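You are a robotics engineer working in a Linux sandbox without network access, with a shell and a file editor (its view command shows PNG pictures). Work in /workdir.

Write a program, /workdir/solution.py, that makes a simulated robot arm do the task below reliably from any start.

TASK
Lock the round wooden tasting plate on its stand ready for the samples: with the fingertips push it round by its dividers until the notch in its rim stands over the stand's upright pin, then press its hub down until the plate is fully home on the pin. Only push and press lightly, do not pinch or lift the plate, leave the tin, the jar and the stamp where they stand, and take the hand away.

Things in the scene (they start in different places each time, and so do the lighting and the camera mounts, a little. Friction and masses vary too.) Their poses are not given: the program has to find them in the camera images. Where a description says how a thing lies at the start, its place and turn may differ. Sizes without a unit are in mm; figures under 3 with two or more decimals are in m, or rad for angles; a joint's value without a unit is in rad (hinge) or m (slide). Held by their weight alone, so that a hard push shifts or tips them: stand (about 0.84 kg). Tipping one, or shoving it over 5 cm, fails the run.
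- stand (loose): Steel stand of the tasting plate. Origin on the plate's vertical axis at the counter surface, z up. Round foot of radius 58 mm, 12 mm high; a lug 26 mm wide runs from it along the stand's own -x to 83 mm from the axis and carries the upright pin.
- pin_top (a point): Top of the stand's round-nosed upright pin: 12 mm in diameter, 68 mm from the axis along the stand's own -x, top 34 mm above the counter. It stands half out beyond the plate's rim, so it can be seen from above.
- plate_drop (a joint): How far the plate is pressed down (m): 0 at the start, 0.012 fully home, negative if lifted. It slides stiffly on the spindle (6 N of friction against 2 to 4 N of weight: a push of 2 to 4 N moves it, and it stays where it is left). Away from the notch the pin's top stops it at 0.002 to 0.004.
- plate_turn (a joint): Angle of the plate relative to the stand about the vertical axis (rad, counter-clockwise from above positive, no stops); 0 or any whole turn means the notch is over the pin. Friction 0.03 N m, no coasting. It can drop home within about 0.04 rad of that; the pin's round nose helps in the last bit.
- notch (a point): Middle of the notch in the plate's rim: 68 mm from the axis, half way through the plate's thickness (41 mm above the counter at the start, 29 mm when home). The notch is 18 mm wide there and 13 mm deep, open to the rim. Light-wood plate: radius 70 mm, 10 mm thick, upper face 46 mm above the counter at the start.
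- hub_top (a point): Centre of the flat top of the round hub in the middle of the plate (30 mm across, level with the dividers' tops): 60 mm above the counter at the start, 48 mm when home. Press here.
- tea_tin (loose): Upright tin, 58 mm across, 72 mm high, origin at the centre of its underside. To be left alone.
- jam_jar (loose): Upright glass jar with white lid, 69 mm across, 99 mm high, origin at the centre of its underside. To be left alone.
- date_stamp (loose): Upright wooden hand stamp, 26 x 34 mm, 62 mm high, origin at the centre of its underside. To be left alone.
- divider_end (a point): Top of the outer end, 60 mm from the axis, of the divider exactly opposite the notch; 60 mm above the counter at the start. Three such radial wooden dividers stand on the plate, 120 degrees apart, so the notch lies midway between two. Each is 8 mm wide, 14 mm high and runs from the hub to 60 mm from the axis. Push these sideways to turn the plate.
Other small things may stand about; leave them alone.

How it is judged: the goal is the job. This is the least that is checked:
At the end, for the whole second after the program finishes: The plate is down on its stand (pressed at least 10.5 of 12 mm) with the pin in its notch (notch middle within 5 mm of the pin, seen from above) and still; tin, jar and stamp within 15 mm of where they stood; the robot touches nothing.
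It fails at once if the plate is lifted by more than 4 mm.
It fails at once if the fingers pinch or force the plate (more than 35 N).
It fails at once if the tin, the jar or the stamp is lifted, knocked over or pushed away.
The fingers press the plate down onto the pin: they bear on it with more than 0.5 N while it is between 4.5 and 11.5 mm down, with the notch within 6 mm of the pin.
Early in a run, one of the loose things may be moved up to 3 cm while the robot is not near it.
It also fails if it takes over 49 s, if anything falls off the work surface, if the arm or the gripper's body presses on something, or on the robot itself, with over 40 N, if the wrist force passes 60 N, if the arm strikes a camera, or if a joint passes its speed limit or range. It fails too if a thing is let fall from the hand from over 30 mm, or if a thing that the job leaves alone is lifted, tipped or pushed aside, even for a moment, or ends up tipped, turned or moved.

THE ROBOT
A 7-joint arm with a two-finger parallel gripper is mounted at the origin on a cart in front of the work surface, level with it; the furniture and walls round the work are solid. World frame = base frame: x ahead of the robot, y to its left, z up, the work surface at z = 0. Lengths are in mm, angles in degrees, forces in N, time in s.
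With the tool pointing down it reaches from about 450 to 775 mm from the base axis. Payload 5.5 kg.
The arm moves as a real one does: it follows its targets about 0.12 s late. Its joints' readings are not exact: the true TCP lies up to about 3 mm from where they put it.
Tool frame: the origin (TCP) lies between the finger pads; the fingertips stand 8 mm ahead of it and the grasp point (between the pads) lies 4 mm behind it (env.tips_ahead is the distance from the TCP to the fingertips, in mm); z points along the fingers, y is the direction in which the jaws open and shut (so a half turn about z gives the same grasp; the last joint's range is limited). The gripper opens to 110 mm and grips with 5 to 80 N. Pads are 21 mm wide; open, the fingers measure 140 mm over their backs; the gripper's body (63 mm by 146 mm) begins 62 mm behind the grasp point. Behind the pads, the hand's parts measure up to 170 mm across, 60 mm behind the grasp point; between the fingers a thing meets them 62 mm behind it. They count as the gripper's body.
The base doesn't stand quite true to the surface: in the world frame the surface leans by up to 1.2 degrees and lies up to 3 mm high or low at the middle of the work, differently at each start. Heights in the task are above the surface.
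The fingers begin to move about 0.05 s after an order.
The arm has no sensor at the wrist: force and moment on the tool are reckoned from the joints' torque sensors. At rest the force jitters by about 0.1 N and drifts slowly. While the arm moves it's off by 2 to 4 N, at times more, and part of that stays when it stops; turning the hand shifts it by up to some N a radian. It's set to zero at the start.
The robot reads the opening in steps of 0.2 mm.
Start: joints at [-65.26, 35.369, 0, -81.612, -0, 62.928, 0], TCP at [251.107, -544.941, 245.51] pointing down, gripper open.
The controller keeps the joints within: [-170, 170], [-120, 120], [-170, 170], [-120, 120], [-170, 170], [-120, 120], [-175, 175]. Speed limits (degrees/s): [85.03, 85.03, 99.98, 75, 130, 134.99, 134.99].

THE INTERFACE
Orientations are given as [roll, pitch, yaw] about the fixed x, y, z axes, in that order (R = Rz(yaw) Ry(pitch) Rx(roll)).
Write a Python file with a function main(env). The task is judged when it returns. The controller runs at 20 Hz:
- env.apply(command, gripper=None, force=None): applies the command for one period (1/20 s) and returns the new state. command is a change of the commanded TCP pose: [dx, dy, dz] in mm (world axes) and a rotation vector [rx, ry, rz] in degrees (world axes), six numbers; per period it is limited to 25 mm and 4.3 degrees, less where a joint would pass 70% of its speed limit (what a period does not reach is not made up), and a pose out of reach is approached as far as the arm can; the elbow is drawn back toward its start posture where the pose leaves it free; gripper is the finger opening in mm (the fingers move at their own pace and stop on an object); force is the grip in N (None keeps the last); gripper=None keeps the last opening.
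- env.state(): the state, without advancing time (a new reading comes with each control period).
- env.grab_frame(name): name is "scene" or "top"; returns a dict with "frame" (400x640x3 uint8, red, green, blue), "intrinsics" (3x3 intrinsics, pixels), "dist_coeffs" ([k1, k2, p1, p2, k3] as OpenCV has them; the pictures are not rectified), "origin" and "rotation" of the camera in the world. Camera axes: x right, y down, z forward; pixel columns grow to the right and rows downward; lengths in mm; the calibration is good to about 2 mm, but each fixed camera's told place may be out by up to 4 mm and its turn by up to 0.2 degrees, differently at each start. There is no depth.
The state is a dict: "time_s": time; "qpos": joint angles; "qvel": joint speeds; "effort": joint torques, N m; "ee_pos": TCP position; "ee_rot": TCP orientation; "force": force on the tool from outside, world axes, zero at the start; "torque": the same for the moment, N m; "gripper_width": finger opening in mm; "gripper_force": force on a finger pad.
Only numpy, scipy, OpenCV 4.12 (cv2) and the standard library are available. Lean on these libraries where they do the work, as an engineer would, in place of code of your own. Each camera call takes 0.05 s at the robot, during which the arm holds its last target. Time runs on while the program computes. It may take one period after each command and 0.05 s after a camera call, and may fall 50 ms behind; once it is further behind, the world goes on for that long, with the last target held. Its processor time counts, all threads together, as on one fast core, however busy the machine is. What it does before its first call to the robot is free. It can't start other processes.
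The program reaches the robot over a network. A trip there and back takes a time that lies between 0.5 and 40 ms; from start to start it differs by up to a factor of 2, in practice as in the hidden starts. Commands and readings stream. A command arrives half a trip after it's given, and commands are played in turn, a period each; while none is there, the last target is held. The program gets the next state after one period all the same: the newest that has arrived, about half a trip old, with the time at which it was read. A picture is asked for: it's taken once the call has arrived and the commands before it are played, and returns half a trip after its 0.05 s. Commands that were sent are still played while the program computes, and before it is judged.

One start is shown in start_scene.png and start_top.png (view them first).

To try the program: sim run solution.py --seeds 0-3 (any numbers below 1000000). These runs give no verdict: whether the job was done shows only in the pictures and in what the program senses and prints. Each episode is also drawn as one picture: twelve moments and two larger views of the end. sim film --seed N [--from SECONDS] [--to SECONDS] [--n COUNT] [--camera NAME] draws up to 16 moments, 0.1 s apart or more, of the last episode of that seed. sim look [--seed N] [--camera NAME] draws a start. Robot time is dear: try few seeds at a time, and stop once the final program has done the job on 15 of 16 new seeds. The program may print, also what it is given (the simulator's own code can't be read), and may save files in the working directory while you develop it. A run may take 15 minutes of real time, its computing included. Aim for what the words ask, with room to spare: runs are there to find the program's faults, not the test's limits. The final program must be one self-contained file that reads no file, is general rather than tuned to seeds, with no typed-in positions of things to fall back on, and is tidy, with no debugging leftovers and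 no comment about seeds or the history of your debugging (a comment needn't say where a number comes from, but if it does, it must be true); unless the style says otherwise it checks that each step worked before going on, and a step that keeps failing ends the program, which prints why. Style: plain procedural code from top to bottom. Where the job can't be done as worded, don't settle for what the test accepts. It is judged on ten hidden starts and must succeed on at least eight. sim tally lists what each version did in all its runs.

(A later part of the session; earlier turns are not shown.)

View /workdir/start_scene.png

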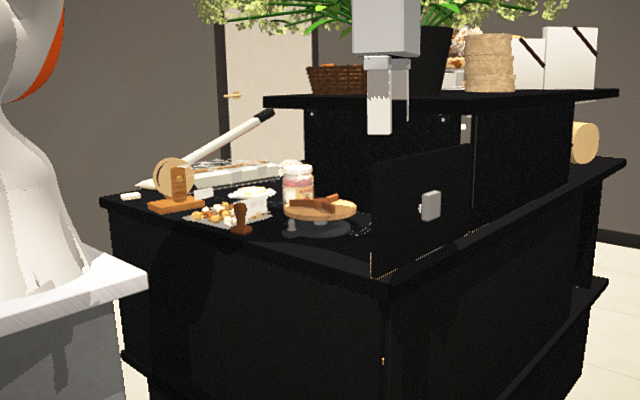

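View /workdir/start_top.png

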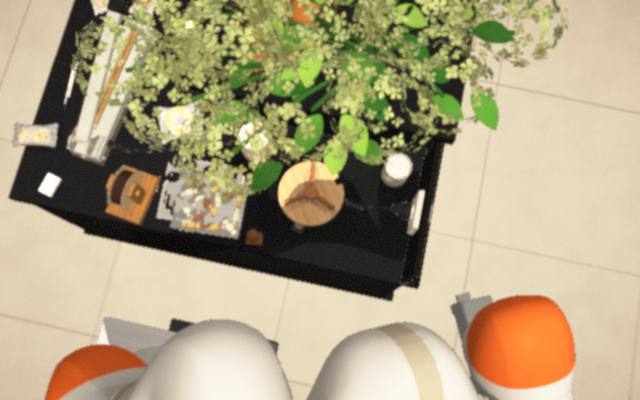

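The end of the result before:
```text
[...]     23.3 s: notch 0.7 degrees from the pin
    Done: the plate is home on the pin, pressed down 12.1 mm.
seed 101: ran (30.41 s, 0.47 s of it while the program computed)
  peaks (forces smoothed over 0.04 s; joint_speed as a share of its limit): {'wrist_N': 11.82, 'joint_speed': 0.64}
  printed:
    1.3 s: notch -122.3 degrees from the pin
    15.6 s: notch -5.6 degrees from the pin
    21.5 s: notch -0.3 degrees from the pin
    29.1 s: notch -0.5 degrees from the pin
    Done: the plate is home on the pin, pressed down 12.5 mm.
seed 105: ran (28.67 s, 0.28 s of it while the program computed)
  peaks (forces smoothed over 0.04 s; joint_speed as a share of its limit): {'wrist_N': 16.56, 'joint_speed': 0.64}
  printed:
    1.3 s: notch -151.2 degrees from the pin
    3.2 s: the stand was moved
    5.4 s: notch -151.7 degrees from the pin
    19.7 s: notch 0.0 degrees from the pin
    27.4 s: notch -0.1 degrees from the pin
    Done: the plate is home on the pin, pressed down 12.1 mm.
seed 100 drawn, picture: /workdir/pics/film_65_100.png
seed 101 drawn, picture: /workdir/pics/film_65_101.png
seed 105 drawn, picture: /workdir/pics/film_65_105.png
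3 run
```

```bash
cd /workdir; python3 -c "
import pickle,glob,numpy as np,cv2,solution as S
class E:
    def __init__(s,f): s.f=list(f)
    def grab_frame(s,n): return s.f.pop(0)
fr=[pickle.load(open(f,'rb'))['top'][:2] for f in sorted(glob.glob('d/g_*.pkl')+glob.glob('d/s?.pkl'))]
for f in sorted(glob.glob('d/run_*')):
    sh=[s[2] for s in pickle.load(open(f,'rb'))[1] if s[0]=='top']; fr+=[sh[-6:-4],sh[-4:-2]]
mm=cv2.minMaxLoc;out=[]
def spy(a):
    r=mm(a);b=a.copy();cv2.circle(b,r[3],30,0,-1);out.append((round(r[1],2),round(float(b.max()),2)));return r
cv2.minMaxLoc=spy
for i,F in enumerate(fr):
    sh=S.grab(E(F),'');c=S.rough_centre(sh)
    if i in(47,7,4): print(i,np.percentile(S.sample_patches(sh,c,np.arange(12.),[30,40,50],[0],46).reshape(-1,3),[30,70],axis=0))
print(np.min(out,0),np.max(out,0))
"; cat solution.py; awk 'length>120' solution.py
```

```text
4 [[166.82788086 128.49414062  82.50024414]
 [240.57958984 195.12133789 122.56323242]]
7 [[185.87597656 149.68359375 100.79150391]
 [194.84887695 157.79516602 106.67773438]]
47 [[252.34375    245.56494141 178.03759766]
 [252.64013672 249.421875   186.71704102]]
[0.84 0.36] [0.99 0.66]
"""Turn the tasting plate until its notch is over the stand's pin, then press it home.

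The top camera measures the plate and the pin while the hand is parked out of its view.
The shut fingers feel for the height of the hub, push the dividers round in arcs, and press
the hub once a fresh picture shows the notch over the pin. Lengths in mm, angles in rad.
"""
import cv2
import numpy as np
from scipy.optimize import least_squares
from scipy.spatial.transform import Rotation
from scipy.special import expit

# Plate and stand; heights are above the counter, with the plate up.
PLATE_R, PLATE_UNDER, PLATE_TOP = 70.0, 36.0, 46.0
HUB_R, HUB_TOP = 15.0, 60.0
DIVIDER_END, DIVIDER_HALF = 60.0, 4.0
NOTCH_INNER, NOTCH_HALF = 57.0, 9.0
LUG_END, LUG_HALF, LUG_TOP = 83.0, 13.0, 12.0
PIN_AT, PIN_R, PIN_TOP = 68.0, 6.0, 34.0
FULL_DROP = 12.0
THIRD = 2 * np.pi / 3

# The hand points down with its long side along x, which keeps it off the counter's side panel.
HAND_TURN = Rotation.from_euler("xyz", [180, 0, 90], degrees=True)
FINGERS_HALF = np.array([14.5, 10.0])    # footprint of the shut fingers along x and y
PARK = np.array([215.0, -440.0, 160.0])  # off the counter, leaving both cameras a view of the plate
BEND = np.array([335.0, -335.0, 150.0])  # ways to and from there curve towards this, round the panel
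PERIOD = 0.05
TRAVEL_SPEED, HOP_SPEED, LOWER_SPEED, PUSH_SPEED = 290.0, 140.0, 35.0, 50.0
BUMP_FORCE = 12.0

# Turning.
HOVER = 11.0                      # fingertips above the dividers between pushes
PUSH_DEPTH = 7.5                  # fingertips below the dividers' tops during a push
PUSH_RADIUS = 52.0                # far out, so that the push is too light to drag the stand
RUN_UP = 0.33                     # the fingers come down this far behind the divider
SWEEP = np.radians([-58, 122])    # where a divider may be pushed, from -x in the sense of the push;
                                  # this keeps the hand on the near side, away from the shelf
FIRST_SHORTFALL = 0.10            # left to do until a push has shown the hand-to-camera offset
MOST_DRAG = 8.0                   # furthest that a push may have dragged the stand
ALIGNED = 0.025                   # notch-to-pin angle at which the plate is pressed
NEARLY_ALIGNED = 0.06             # the same when time is short; also the most allowed once it is home

# Touching and pressing.
TOUCH_FORCE, PRESS_FORCE = 1.5, 9.0
PAST_PIN_NOSE = 8.5               # a firm stop below this drop can only be the plate's seat

# A round is one look followed by turning or pressing; times in s.
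MAX_ROUNDS, LAST_TURN_START, LAST_ROUND_START = 7, 34.0, 40.0


class StepFailed(Exception):
    """A step went wrong; the message says how."""


def wrap(angle):
    return (angle + np.pi) % (2 * np.pi) - np.pi


def unit(angle):
    return np.stack([np.cos(angle), np.sin(angle)], axis=-1)


# ---------------------------------------------------------------- cameras

def grab(env, name):
    """A camera's calibration with the mean of two of its frames."""
    shot = dict(env.grab_frame(name))
    shot["frame"] = (shot["frame"].astype(np.float32) + env.grab_frame(name)["frame"]) / 2
    for key in ("intrinsics", "dist_coeffs", "origin"):
        shot[key] = np.array(shot[key], float)
    shot["axes"] = Rotation.from_euler("xyz", shot["rotation"], degrees=True).as_matrix()
    return shot


def project(shot, xy, z):
    """Pixels of the world points xy (any shape ending in 2) at height z."""
    points = np.concatenate([xy, np.full(xy.shape[:-1] + (1,), z)], axis=-1)
    local = (points.reshape(-1, 3) - shot["origin"]) @ shot["axes"]
    pixels, _ = cv2.projectPoints(local, np.zeros(3), np.zeros(3), shot["intrinsics"], shot["dist_coeffs"])
    return pixels.reshape(xy.shape)


def back_project(shot, pixels, z):
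    """World x, y of the points at height z that are seen at the pixels."""
    pixels = np.asarray(pixels, float).reshape(-1, 1, 2)
    flat = cv2.undistortPoints(pixels, shot["intrinsics"], shot["dist_coeffs"])[:, 0]
    rays = np.c_[flat, np.ones(len(flat))] @ shot["axes"].T
    return shot["origin"][:2] + rays[:, :2] / rays[:, 2:] * (z - shot["origin"][2])


def sample_patches(shot, centre, angles, along, across, z):
    """For each angle, a row of the colours in a level rectangle turned to it about the centre."""
    a, b = (grid.reshape(1, -1, 1) for grid in np.meshgrid(along, across))
    points = centre + a * unit(angles)[:, None] + b * unit(angles + np.pi / 2)[:, None]
    return cv2.remap(shot["frame"], project(shot, points, z).astype(np.float32), None, cv2.INTER_LINEAR)


def is_foliage(rgb):
    """Green leaves and the duller, olive flowers that hang over the counter."""
    r, g, b = np.moveaxis(rgb, -1, 0)
    return (g - b > 25) & ((g - r > 10) | ((g - r > -6) & (r < 200)))


def is_wood(rgb):
    r, g, b = np.moveaxis(rgb, -1, 0)
    return (r > 110) & (r - b > 0.2 * r) & ~is_foliage(rgb)


# ---------------------------------------------------------------- finding the plate

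def rough_centre(shot):
    """Centre of the wooden disc of the plate's size that stands out best."""
    radius = PLATE_R * shot["intrinsics"][0, 0] / (shot["origin"][2] - PLATE_TOP)
    half = int(1.25 * radius)
    distance = np.hypot(*np.mgrid[-half:half + 1, -half:half + 1]) / radius
    disc, ring = distance < 0.97, (distance > 1.03) & (distance < 1.22)
    kernel = (disc / disc.sum() - ring / ring.sum()).astype(np.float32)
    _, score, _, pixel = cv2.minMaxLoc(cv2.filter2D(is_wood(shot["frame"]).astype(np.float32), -1, kernel))
    if score < 0.5:
        raise StepFailed("the plate is not to be seen")
    return back_project(shot, pixel, PLATE_TOP)[0]


def rough_gap(shot, centre):
    """Direction of one of the three gaps between the dividers, which are redder than the plate."""
    angles = np.radians(np.arange(0, 360, 2))
    tops = sample_patches(shot, centre, angles, np.arange(22, 58, 3), [-2, 0, 2], HUB_TOP)
    redness = np.where(is_foliage(tops), np.nan, 1 - tops[..., 1] / (tops[..., 0] + 1))
    redness = np.nan_to_num(redness - np.nanmedian(redness))
    return angles[np.argmax(redness.mean(axis=1).reshape(3, -1).sum(axis=0))] + np.pi


def notch_votes(shot, centre, gaps, drop):
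    """For each gap, from +1 (counter or steel shows at its rim) through 0 (hidden) to -1 (wood)."""
    plate = sample_patches(shot, centre, gaps, np.arange(28, 54, 3), np.arange(-8, 9, 4), PLATE_TOP - drop)
    rims = sample_patches(shot, centre, gaps, [62, 64, 66], [-3, -1, 1, 3], PLATE_TOP - drop)
    plate_yellow = np.median((plate[..., 1] - plate[..., 2])[~is_foliage(plate)])
    solid = np.clip(((rims[..., 1] - rims[..., 2]) / plate_yellow - 0.55) / 0.25, -1, 1)
    hidden = is_foliage(rims) | ((solid > 0) & ~is_wood(rims))
    return np.where(hidden, 0, -solid).mean(axis=1)


def rough_pin(shot, centre):
    """Direction of the pin: a grey patch of the lug's width just beyond the rim."""
    angles = np.radians(np.arange(0, 360, 2))

    def greyness(across):
        rgb = sample_patches(shot, centre, angles, np.arange(73, 82, 2), across, LUG_TOP)
        return np.clip(rgb.min(axis=-1) - np.ptp(rgb, axis=-1), 0, 120).mean(axis=1)

    contrast = (np.minimum(greyness([-10, -7, -4]), greyness([4, 7, 10]))
                - np.maximum(greyness([-23, -20, -17]), greyness([17, 20, 23])))
    if contrast.max() < 12:
        raise StepFailed("the stand's lug and pin are not to be seen")
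    return angles[np.argmax(contrast)]


def bar_distance(xy, angle, start, end, half_width):
    """Signed distance to a radial bar."""
    along, across = xy @ unit(angle), xy @ unit(angle + np.pi / 2)
    return np.maximum(np.abs(across) - half_width, np.maximum(start - along, along - end))


def face_shares(levels, pose, notched):
    """Share of each pixel covered by each face of the plate and the stand, and last by the counter.

    The first four faces are the plate's, its top being the third. The dividers may shift as a whole,
    so that their shadows do not pull on the angle.
    """
    centre, (notch, pin, blur), shift = pose[:2], pose[2:5], pose[5:]

    def dividers(xy):
        bars = [bar_distance(xy - shift, notch + np.pi + k * THIRD, 0, DIVIDER_END, DIVIDER_HALF) for k in range(3)]
        return np.min(bars + [np.hypot(*(xy - shift).T) - HUB_R], axis=0)

    def disc(xy):
        rim = np.hypot(*xy.T) - PLATE_R
        return np.maximum(rim, -bar_distance(xy, notch, NOTCH_INNER, LUG_END, NOTCH_HALF)) if notched else rim

    def post(xy):
        return np.hypot(*(xy - PIN_AT * unit(pin)).T) - PIN_R

    def lug(xy):
        return bar_distance(xy, pin, 0, LUG_END, LUG_HALF)

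    hub_top, plate_top, plate_under, pin_nose, lug_top, counter = levels - centre
    shares, covered = [], 0.0
    for distance in (dividers(hub_top), dividers(plate_top), disc(plate_top), disc(plate_under),
                     post(pin_nose), post(lug_top), lug(lug_top), lug(counter)):
        shares.append(np.maximum(expit(-distance / blur) - covered, 0))
        covered = covered + shares[-1]
    return np.column_stack(shares + [1 - covered])


def shading(pixels, rgb, bare):
    """Relative brightness of the bare plate around each pixel."""
    columns, rows = (pixels - pixels.min(axis=0)).T
    maps = np.zeros((rows.max() + 1, columns.max() + 1, 2))
    maps[rows, columns] = np.c_[rgb.sum(axis=1) / np.median(rgb[bare].sum(axis=1)), np.ones(len(rgb))] * bare[:, None]
    total, weight = (cv2.GaussianBlur(maps, (0, 0), 2.5)[rows, columns] + 1e-6).T
    return total / weight


def fit_plate(shot, centre, notch, pin, drop, notched):
    """Refine centre, notch and pin by fitting a blurred drawing of plate and stand to the picture."""
    leaves = cv2.dilate(is_foliage(shot["frame"]).astype(np.uint8), np.ones((5, 5), np.uint8))
    pixels = project(shot, centre, PLATE_TOP).round().astype(int) + np.mgrid[-55:56, -55:56].reshape(2, -1).T
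    pixels = pixels[((pixels >= 0) & (pixels < leaves.shape[::-1])).all(axis=1)]
    on_plate = np.hypot(*(back_project(shot, pixels, PLATE_TOP - drop) - centre).T) < PLATE_R + 8
    on_lug = bar_distance(back_project(shot, pixels, LUG_TOP) - centre, pin, 0, LUG_END, LUG_HALF) < 8
    pixels = pixels[(on_plate | on_lug) & (leaves[pixels[:, 1], pixels[:, 0]] == 0)]
    heights = (HUB_TOP - drop, PLATE_TOP - drop, PLATE_UNDER - drop, PIN_TOP - PIN_R, LUG_TOP, 0.0)
    levels = np.array([back_project(shot, pixels, z) for z in heights])
    rgb = shot["frame"][pixels[:, 1], pixels[:, 0]].astype(float)
    start = np.array([*centre, notch, pin, 1.3, 0, 0])
    light = shading(pixels, rgb, face_shares(levels, start, True)[:, 2] > 0.97)

    def misfit(pose):
        shares = face_shares(levels, pose, notched)
        shares[:, :4] *= light[:, None]
        palette = np.linalg.solve(shares.T @ shares + 1e-3 * np.eye(shares.shape[1]), shares.T @ rgb)
        return (shares @ palette - rgb).ravel()

    fit = least_squares(misfit, start, x_scale=[1, 1, 0.02, 0.02, 0.3, 1, 1],
                        loss="soft_l1", f_scale=10, ftol=1e-4, max_nfev=12)
    if np.median(np.abs(fit.fun)) > 25:
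        raise StepFailed("what the top camera sees does not match the plate")
    return fit.x[:2], fit.x[2], fit.x[3]


def measure_plate(env, expected_notch, votes, drop):
    """The plate's centre, the directions of its notch and of the pin, and the votes for the notch.

    Foliage can hide the notch, so the votes are summed over all looks. They are kept for the
    three gaps counter-clockwise, starting at the one that is taken for the notch.
    """
    shot = grab(env, "top")
    centre = rough_centre(shot)
    centre, gap, pin = fit_plate(shot, centre, rough_gap(shot, centre), rough_pin(shot, centre), drop, notched=False)
    gaps = gap + THIRD * (round((expected_notch - gap) / THIRD) + np.arange(3))
    votes = votes + notch_votes(shot, centre, gaps, drop)
    best = np.argmax(votes)
    centre, notch, pin = fit_plate(shot, centre, gaps[best], pin, drop, notched=True)
    return centre, notch, pin, np.roll(votes, -best)


def stand_has_moved(before, after, centre):
    """Whether the stand and the plate's near rim have shifted between two scene pictures."""
    rim = centre + PLATE_R * unit(np.linspace(0, 2 * np.pi, 36))
    left, _ = project(before, rim, PLATE_TOP).min(axis=0).astype(int) - 4
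    right, bottom = project(before, rim, 0.0).max(axis=0).astype(int) + 4
    top = int(project(before, centre, PLATE_TOP)[1])
    margin = 24
    # Capping the brightness hides the arm's shadow on the plate.
    old, new = (np.minimum(shot["frame"][..., 0], 130) for shot in (before, after))
    match = cv2.matchTemplate(new[top - margin:bottom + margin, left - margin:right + margin],
                              old[top:bottom, left:right], cv2.TM_CCOEFF_NORMED)
    return cv2.minMaxLoc(match)[3] != (margin, margin)


# ---------------------------------------------------------------- moving
# `target` is the commanded TCP position; step() and settle() keep it up to date in place.

def step(env, target, point, turn=(0, 0, 0)):
    state = env.apply([*(point - target), *turn], gripper=0, force=20)
    target[:] = point
    return state


def settle(env, target):
    """Wait until the arm has caught up with its target."""
    for _ in range(12):
        state = step(env, target, target)
        if np.linalg.norm(state["ee_pos"] - target) < 0.25:
            return state
    if np.linalg.norm(state["ee_pos"] - target) > 1.0:
        target[:] = state["ee_pos"]
    return state


def follow(env, target, points, speed, turn=np.zeros(3), bump=BUMP_FORCE):
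    """Run through the points with a smooth start and stop; back off if the hand meets something."""
    path = np.vstack([target, points])
    run = np.r_[0, np.cumsum(np.linalg.norm(np.diff(path, axis=0), axis=1))]
    pace = np.convolve(np.ones(int(run[-1] / speed / PERIOD) + 1), np.hanning(7)[1:-1])
    pace /= pace.sum()
    rest = env.state()["force"]
    for share, done in zip(pace, np.cumsum(pace)):
        point = np.array([np.interp(done * run[-1], run, column) for column in path.T])
        state = step(env, target, point, share * turn)
        if np.linalg.norm(state["force"] - rest) > bump:
            step(env, target, state["ee_pos"] + [0, 0, 3])
            raise StepFailed("the hand met something on its way")


def curve(start, end):
    """The way between the parking pose and a point over the plate, in either direction."""
    t = np.linspace(0, 1, 30)[1:, None]
    return (1 - t) ** 2 * start + 2 * t * (1 - t) * BEND + t ** 2 * np.asarray(end)


def park(env, target):
    """Lift the fingers clear of the plate and go to the parking pose."""
    clear = HUB_TOP + env.tips_ahead + 6
    if target[2] < clear:
        follow(env, target, [*target[:2], clear + HOVER], HOP_SPEED, bump=np.inf)
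    turn = HAND_TURN * Rotation.from_euler("xyz", env.state()["ee_rot"], degrees=True).inv()
    way = curve(target, PARK) if target[0] > BEND[0] else PARK
    follow(env, target, way, TRAVEL_SPEED, turn.as_rotvec(degrees=True))
    settle(env, target)


# ---------------------------------------------------------------- working on the plate

def feel_hub(env, target):
    """Creep down until the fingertips just touch the hub; return the TCP's height there."""
    nominal = HUB_TOP + env.tips_ahead
    follow(env, target, [*target[:2], nominal + 11], LOWER_SPEED)
    forces, heights = [], []
    while target[2] > nominal - 13:
        state = step(env, target, target - [0, 0, 0.3])
        forces.append(state["force"][2])
        heights.append(state["ee_pos"][2])
        if len(forces) > 6 and min(forces[-2:]) - np.median(forces[-10:-3]) > TOUCH_FORCE:
            step(env, target, state["ee_pos"] + [0, 0, 1.5])
            follow(env, target, [*target[:2], heights[-2] + HOVER], HOP_SPEED)
            return heights[-2]
    raise StepFailed("the fingers did not find the hub")


def contact_point(divider, sense):
    """TCP x, y from the plate's axis when the fingers just bear on a divider to turn it in that sense.

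    The part of the fingers' outline that overhangs the divider's end cannot touch it.
    """
    ahead = sense * unit(divider + np.pi / 2)
    outline = FINGERS_HALF * np.clip(1.5 * unit(np.linspace(0, 2 * np.pi, 720)), -1, 1)
    beside = PUSH_RADIUS + outline @ unit(divider) <= DIVIDER_END
    return PUSH_RADIUS * unit(divider) - (DIVIDER_HALF + np.max(outline[beside] @ ahead)) * ahead


def plan_pushes(notch, turn, last_divider):
    """Pushes, as (first, last) directions of a divider, that together turn the plate by `turn`."""
    sense, left, pushes = np.sign(turn), abs(turn), []
    while left > 1e-3:
        dividers = notch + np.pi + THIRD * np.arange(3)
        room = SWEEP[1] - wrap(sense * (dividers - np.pi))
        room[room > np.ptp(SWEEP)] = 0
        if room.max() >= left:    # finish near the last push, where the hand's offset is known best
            chosen = np.argmin(np.where(room >= left, np.abs(wrap(dividers + sense * left - last_divider)), np.inf))
        else:
            chosen = np.argmax(room)
        angle = min(left, room[chosen])
        pushes.append((dividers[chosen], dividers[chosen] + sense * angle))
        notch, left = notch + sense * angle, left - angle
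    return pushes


def push_path(axis, first, last):
    """TCP x, y along a push, from the start of its run-up."""
    sense = np.sign(last - first)
    return np.array([axis + contact_point(angle, sense) for angle in np.linspace(first - sense * RUN_UP, last, 60)])


def push_divider(env, target, path, hub_z):
    """Come down behind a divider, push it along the path, and rise clear of it."""
    high, low = hub_z + HOVER, hub_z - PUSH_DEPTH
    follow(env, target, [*path[0], high], HOP_SPEED)
    follow(env, target, [*path[0], low], LOWER_SPEED)
    follow(env, target, np.c_[path, np.full(len(path), low)], PUSH_SPEED)
    if np.linalg.norm(settle(env, target)["ee_pos"][:2] - path[-1]) > 2:
        raise StepFailed("the hand did not reach the end of its push")
    back = (path[-2] - path[-1]) / np.linalg.norm(path[-2] - path[-1])
    follow(env, target, [[*(path[-1] + 2 * back), low], [*(path[-1] + 4 * back), high]], HOP_SPEED)


def offset_change(last, sense, notch, shift):
    """The change of the hand's offset that explains where a push really left its divider."""
    if np.linalg.norm(shift) > MOST_DRAG:    # someone moved the stand after the push
        shift = np.zeros(2)
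    dividers = notch + np.pi + THIRD * np.arange(3)
    reached = dividers[np.argmin(np.abs(wrap(dividers - last)))]
    across = unit(reached + np.pi / 2)
    miss = (contact_point(last, sense) - contact_point(reached, sense) - shift) @ across
    if abs(miss) > 14:
        raise StepFailed("the plate did not follow the push")
    return miss * across


def press_hub(env, target, hub_z):
    """Press the hub down to a firm stop and let go; return how far down the stop was."""
    follow(env, target, [*target[:2], hub_z + 3], LOWER_SPEED)
    state = settle(env, target)
    rest = state["force"][2]
    while state["force"][2] - rest < PRESS_FORCE and target[2] > hub_z - FULL_DROP - 9:
        state = step(env, target, target - [0, 0, 0.45 if target[2] > hub_z - 10.5 else 0.12])
    state = step(env, target, target)
    follow(env, target, [*target[:2], hub_z + HOVER], HOP_SPEED, bump=np.inf)
    if state["force"][2] - rest < PRESS_FORCE / 2:
        raise StepFailed("the press met no firm stop")
    return hub_z - state["ee_pos"][2]


def main(env):
    target = np.array(env.state()["ee_pos"], float)
    hub_z = None            # TCP height with the fingertips on the hub, plate up
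    offset = np.zeros(2)    # from the plate's axis as the camera has it to where the arm finds it
    last_push = None        # divider's last direction, sense and plate centre of the push not yet checked
    notch, votes = 0.0, np.zeros(3)
    last_divider = np.pi
    calibrated = False
    drop = 0.0              # how far the plate has been pressed down
    trouble = "the notch is not yet over the pin"

    for _ in range(MAX_ROUNDS):
        try:
            # Look from the parking pose.
            park(env, target)
            side_view = grab(env, "scene")
            centre, notch, pin, votes = measure_plate(env, notch, votes, drop)
            turn = wrap(pin - notch)
            now = env.state()["time_s"]
            print(f"{now:.1f} s: notch {np.degrees(turn):.1f} degrees from the pin")
            if drop > PAST_PIN_NOSE:
                if abs(turn) < NEARLY_ALIGNED:
                    print(f"Done: the plate is home on the pin, pressed down {drop:.1f} mm.")
                    return
                drop = 0.0
                raise StepFailed("the plate felt home, but its notch is not at the pin")
            if now > LAST_ROUND_START:
                break

            # Learn the hand's offset from where the last push left the plate.
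            if last_push:
                (last_divider, sense, old_centre), last_push = last_push, None
                offset += offset_change(last_divider, sense, notch, centre - old_centre)
                calibrated = True
            axis = centre + offset

            pushes = []
            if abs(turn) > (ALIGNED if now < LAST_TURN_START else NEARLY_ALIGNED):
                shortfall = 0.0 if calibrated else min(FIRST_SHORTFALL, abs(turn) / 2)
                pushes = plan_pushes(notch, turn - np.sign(turn) * shortfall, last_divider)
            paths = [push_path(axis, first, last) for first, last in pushes]

            # Go over the plate, and make sure that it is still where it was seen.
            over = paths[0][0] if paths and hub_z is not None else axis
            follow(env, target, curve(target, [*over, HUB_TOP + env.tips_ahead + HOVER + 4]), TRAVEL_SPEED)
            settle(env, target)
            if stand_has_moved(side_view, grab(env, "scene"), centre):
                raise StepFailed("the stand was moved")
            if hub_z is None:
                hub_z = feel_hub(env, target)

            # Turn the plate or, if it is lined up, press it home.
            if pushes:
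                for (first, last), path in zip(pushes, paths):
                    push_divider(env, target, path, hub_z - drop)
                    notch += last - first
                last_push = (pushes[-1][1], np.sign(turn), centre)
            else:
                drop = press_hub(env, target, hub_z)
                if drop <= PAST_PIN_NOSE:
                    raise StepFailed(f"the plate stopped on the pin, {drop:.1f} mm down")
        except StepFailed as failure:
            trouble = str(failure)
            print(f"{env.state()['time_s']:.1f} s: {trouble}")
            votes = np.zeros(3)    # the plate may not be turned as far as reckoned
            if drop == 0:    # not pressed yet, so the hub's height can be felt afresh
                hub_z = None

    print(f"Giving up: {trouble}.")
    park(env, target)
```

```bash
cd /workdir; python3 - <<'E'
s=open('solution.py').read()
def rep(a,b):
    global s
    assert s.count(a)==1,a
    s=s.replace(a,b)
rep("""            if now > LAST_ROUND_START:
                break
""","""            if now > LAST_ROUND_START or (now > LAST_TURN_START and abs(turn) > NEARLY_ALIGNED):
                trouble = f"out of time; {trouble}"
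                break
""")
rep("    notch, votes = 0.0, np.zeros(3)\n    last_divider = np.pi\n    calibrated = False\n","    last_divider = np.pi\n    calibrated = False\n    notch, votes = 0.0, np.zeros(3)\n")
rep("# ways to and from there curve towards this, round the panel","# paths to and from PARK curve towards this to clear the panel")
open('solution.py','w').write(s)
E
sim run solution.py --seeds 300-307 | grep -v -e drawn -e printed
```

```text
seed 300: ran (31.67 s, 0.67 s of it while the program computed)
  peaks (forces smoothed over 0.04 s; joint_speed as a share of its limit): {'wrist_N': 12.33, 'joint_speed': 0.64}
    1.4 s: notch 110.8 degrees from the pin
    3.0 s: the stand was moved
    4.9 s: notch 110.0 degrees from the pin
    18.1 s: notch 6.6 degrees from the pin
    23.5 s: notch 0.8 degrees from the pin
    30.4 s: notch 1.0 degrees from the pin
    Done: the plate is home on the pin, pressed down 12.0 mm.
seed 301: ran (34.68 s, 0.98 s of it while the program computed)
  peaks (forces smoothed over 0.04 s; joint_speed as a share of its limit): {'wrist_N': 14.72, 'joint_speed': 0.64}
    1.4 s: notch 71.4 degrees from the pin
    3.1 s: the stand was moved
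    5.1 s: notch 71.4 degrees from the pin
    15.2 s: notch 10.8 degrees from the pin
    20.8 s: notch 1.8 degrees from the pin
    26.3 s: notch 0.4 degrees from the pin
    33.4 s: notch -0.2 degrees from the pin
    Done: the plate is home on the pin, pressed down 12.0 mm.
seed 302: ran (24.05 s, 0.49 s of it while the program computed)
  peaks (forces smoothed over 0.04 s; joint_speed as a share of its limit): {'wrist_N': 12.85, 'joint_speed': 0.64}
    1.3 s: notch -93.7 degrees from the pin
    3.1 s: the stand was moved
    5.2 s: notch -94.1 degrees from the pin
    15.6 s: notch -1.3 degrees from the pin
    22.8 s: notch -1.5 degrees from the pin
    Done: the plate is home on the pin, pressed down 12.2 mm.
seed 303: ran (26.05 s, 0.48 s of it while the program computed)
  peaks (forces smoothed over 0.04 s; joint_speed as a share of its limit): {'wrist_N': 13.0, 'joint_speed': 0.64}
    1.3 s: notch 92.0 degrees from the pin
    11.7 s: notch 1.8 degrees from the pin
    17.3 s: notch 0.4 degrees from the pin
    24.8 s: notch 0.4 degrees from the pin
    Done: the plate is home on the pin, pressed down 12.3 mm.
seed 304: ran (26.82 s, 0.47 s of it while the program computed)
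  peaks (forces smoothed over 0.04 s; joint_speed as a share of its limit): {'wrist_N': 13.68, 'joint_speed': 0.64}
    1.3 s: notch -99.7 degrees from the pin
    12.0 s: notch -2.5 degrees from the pin
    17.9 s: notch -1.4 degrees from the pin
    25.5 s: notch -1.2 degrees from the pin
    Done: the plate is home on the pin, pressed down 12.3 mm.
seed 305: ran (30.56 s, 0.62 s of it while the program computed)
  peaks (forces smoothed over 0.04 s; joint_speed as a share of its limit): {'wrist_N': 15.09, 'joint_speed': 0.64}
    1.3 s: notch -62.0 degrees from the pin
    3.2 s: the stand was moved
    5.4 s: notch -61.8 degrees from the pin
    15.7 s: notch -2.3 degrees from the pin
    21.7 s: notch -0.5 degrees from the pin
    29.3 s: notch -0.3 degrees from the pin
    Done: the plate is home on the pin, pressed down 12.0 mm.
seed 306: ran (23.64 s, 0.47 s of it while the program computed)
  peaks (forces smoothed over 0.04 s; joint_speed as a share of its limit): {'wrist_N': 13.96, 'joint_speed': 0.64}
    1.3 s: notch 48.5 degrees from the pin
    10.0 s: notch 4.5 degrees from the pin
    15.4 s: notch 0.4 degrees from the pin
    22.3 s: notch 0.5 degrees from the pin
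    Done: the plate is home on the pin, pressed down 12.4 mm.
seed 307: ran (27.95 s, 0.47 s of it while the program computed)
  peaks (forces smoothed over 0.04 s; joint_speed as a share of its limit): {'wrist_N': 14.8, 'joint_speed': 0.64}
    1.3 s: notch -105.3 degrees from the pin
    14.4 s: notch 2.1 degrees from the pin
    19.9 s: notch 0.5 degrees from the pin
    26.6 s: notch 0.2 degrees from the pin
    Done: the plate is home on the pin, pressed down 12.2 mm.
8 run
```

```bash
cd /workdir; sim run solution.py --seeds 308-315 | grep -v -e drawn -e printed; sim tally; python3 -c "
import cv2,glob,numpy as np,solution as S
T=[]
for s in range(300,316):
    im=cv2.imread(sorted(glob.glob('pics/film_*_%d.png'%s))[-1])
    a=im[800:1010,215:425];b=im[850:990,830:990]
    t=np.hstack([a,cv2.resize(b,(240,210),interpolation=cv2.INTER_CUBIC)]);t=(255*(t/255)**.75).astype(np.uint8);cv2.putText(t,str(s),(3,205),0,.6,(0,255,255));T.append(t)
cv2.imwrite('ends.png',np.vstack([np.hstack(T[i:i+4]) for i in range(0,16,4)]))"
```

View /workdir/ends.png

```text
seed 308: ran (26.29 s, 0.46 s of it while the program computed)
  peaks (forces smoothed over 0.04 s; joint_speed as a share of its limit): {'wrist_N': 13.73, 'joint_speed': 0.64}
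    1.3 s: notch -109.9 degrees from the pin
    12.1 s: notch -7.4 degrees from the pin
    17.8 s: notch -0.7 degrees from the pin
    25.0 s: notch -0.7 degrees from the pin
    Done: the plate is home on the pin, pressed down 12.3 mm.
seed 309: ran (29.44 s, 0.38 s of it while the program computed)
  peaks (forces smoothed over 0.04 s; joint_speed as a share of its limit): {'wrist_N': 11.11, 'joint_speed': 0.64}
    1.3 s: notch -109.9 degrees from the pin
    15.1 s: notch -4.6 degrees from the pin
    20.7 s: notch 0.6 degrees from the pin
    28.1 s: notch 0.7 degrees from the pin
    Done: the plate is home on the pin, pressed down 12.4 mm.
seed 310: ran (29.4 s, 0.63 s of it while the program computed)
  peaks (forces smoothed over 0.04 s; joint_speed as a share of its limit): {'wrist_N': 13.54, 'joint_speed': 0.64}
    1.4 s: notch -110.4 degrees from the pin
    14.8 s: notch -6.1 degrees from the pin
    20.7 s: notch -0.3 degrees from the pin
    28.1 s: notch -0.7 degrees from the pin
    Done: the plate is home on the pin, pressed down 12.5 mm.
seed 311: ran (20.11 s, 0.35 s of it while the program computed)
  peaks (forces smoothed over 0.04 s; joint_speed as a share of its limit): {'wrist_N': 12.16, 'joint_speed': 0.64}
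    1.3 s: notch -77.2 degrees from the pin
    11.4 s: notch 1.1 degrees from the pin
    18.8 s: notch 1.1 degrees from the pin
    Done: the plate is home on the pin, pressed down 12.2 mm.
seed 312: ran (33.95 s, 0.57 s of it while the program computed)
  peaks (forces smoothed over 0.04 s; joint_speed as a share of its limit): {'wrist_N': 14.82, 'joint_speed': 0.64}
    1.3 s: notch 166.4 degrees from the pin
    3.0 s: the stand was moved
    5.0 s: notch 166.1 degrees from the pin
    19.6 s: notch 4.6 degrees from the pin
    25.3 s: notch 0.5 degrees from the pin
    32.6 s: notch 0.4 degrees from the pin
    Done: the plate is home on the pin, pressed down 12.1 mm.
seed 313: ran (29.19 s, 0.57 s of it while the program computed)
  peaks (forces smoothed over 0.04 s; joint_speed as a share of its limit): {'wrist_N': 13.2, 'joint_speed': 0.64}
    1.3 s: notch -164.5 degrees from the pin
    3.2 s: the stand was moved
    5.4 s: notch -164.3 degrees from the pin
    20.3 s: notch -0.7 degrees from the pin
    27.9 s: notch -0.7 degrees from the pin
    Done: the plate is home on the pin, pressed down 12.1 mm.
seed 314: ran (30.66 s, 0.62 s of it while the program computed)
  peaks (forces smoothed over 0.04 s; joint_speed as a share of its limit): {'wrist_N': 14.17, 'joint_speed': 0.64}
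    1.3 s: notch -77.0 degrees from the pin
    3.2 s: the stand was moved
    5.3 s: notch -77.0 degrees from the pin
    15.8 s: notch -7.4 degrees from the pin
    21.9 s: notch -0.3 degrees from the pin
    29.4 s: notch -0.3 degrees from the pin
    Done: the plate is home on the pin, pressed down 12.1 mm.
seed 315: ran (23.84 s, 0.45 s of it while the program computed)
  peaks (forces smoothed over 0.04 s; joint_speed as a share of its limit): {'wrist_N': 13.8, 'joint_speed': 0.64}
    1.3 s: notch 42.9 degrees from the pin
    10.1 s: notch 7.9 degrees from the pin
    15.6 s: notch 0.7 degrees from the pin
    22.5 s: notch 0.8 degrees from the pin
    Done: the plate is home on the pin, pressed down 12.0 mm.
8 run
version 1, grab.py: 8 runs, on seeds 0-7; peak wrist force 0 N, highest fall 0 mm, largest shift of a thing to be left alone 0 mm
version 2, probe.py: 1 runs, on seeds 2; peak wrist force 18 N, highest fall 0 mm, largest shift of a thing to be left alone 0 mm
version 3, dev.py: 4 runs, on seeds 0-3; peak wrist force 20 N, highest fall 0 mm, largest shift of a thing to be left alone 0 mm
version 4, dev.py: 4 runs, on seeds 0,2,4,6; peak wrist force 14 N, highest fall 0 mm, largest shift of a thing to be left alone 0 mm
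version 5, dev.py: 2 runs, on seeds 5,7; peak wrist force 13 N, highest fall 0 mm, largest shift of a thing to be left alone 0 mm
version 6, solution.py: 8 runs, on seeds 100-107; peak wrist force 15 N, highest fall 0 mm, largest shift of a thing to be left alone 0 mm
version 7, grab.py: 35 runs, on seeds 100-101,105,200-231; peak wrist force 0 N, highest fall 0 mm, largest shift of a thing to be left alone 0 mm
version 8, solution.py: 3 runs, on seeds 100-101,105; peak wrist force 17 N, highest fall 0 mm, largest shift of a thing to be left alone 0 mm
version 9, solution.py as it stands: 16 runs, on seeds 300-315; peak wrist force 15 N, highest fall 0 mm, largest shift of a thing to be left alone 0 mm
```

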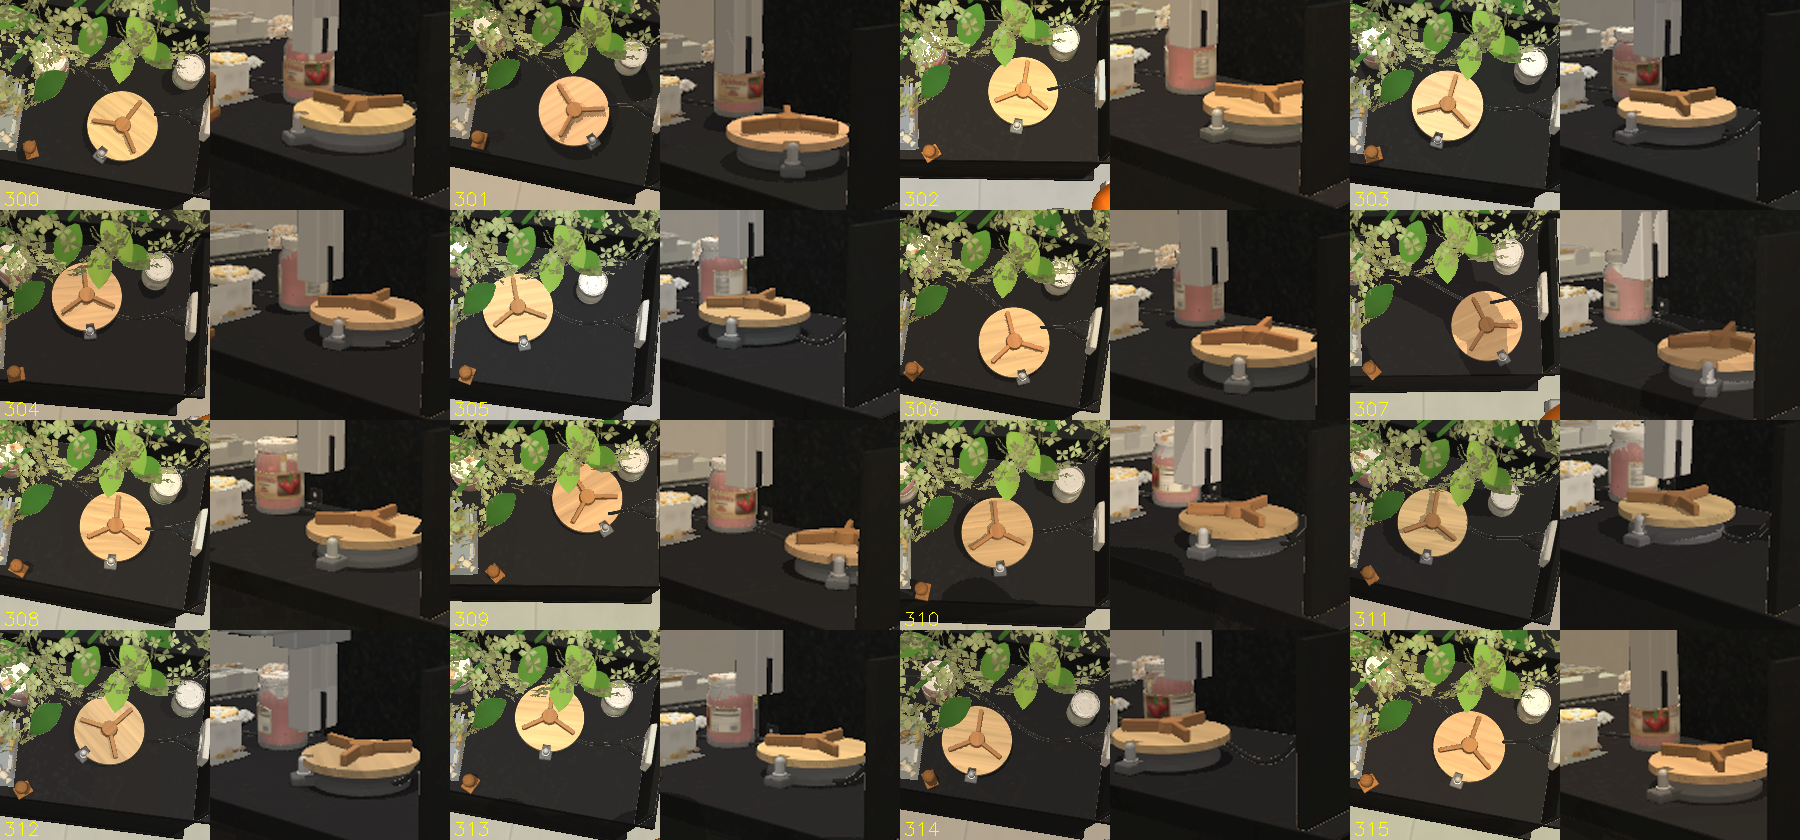

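```bash
cd /workdir; mkdir -p dev; for f in *.py top.png scene.png fail4.png ends.png d; do [ "$f" != solution.py ] && mv "$f" dev/; done; rm -rf __pycache__; ls; sim tally | tail -1
```

```text
dev
pics
solution.py
start_scene.png
start_top.png
version 9, solution.py as it stands: 16 runs, on seeds 300-315; peak wrist force 15 N, highest fall 0 mm, largest shift of a thing to be left alone 0 mm
```

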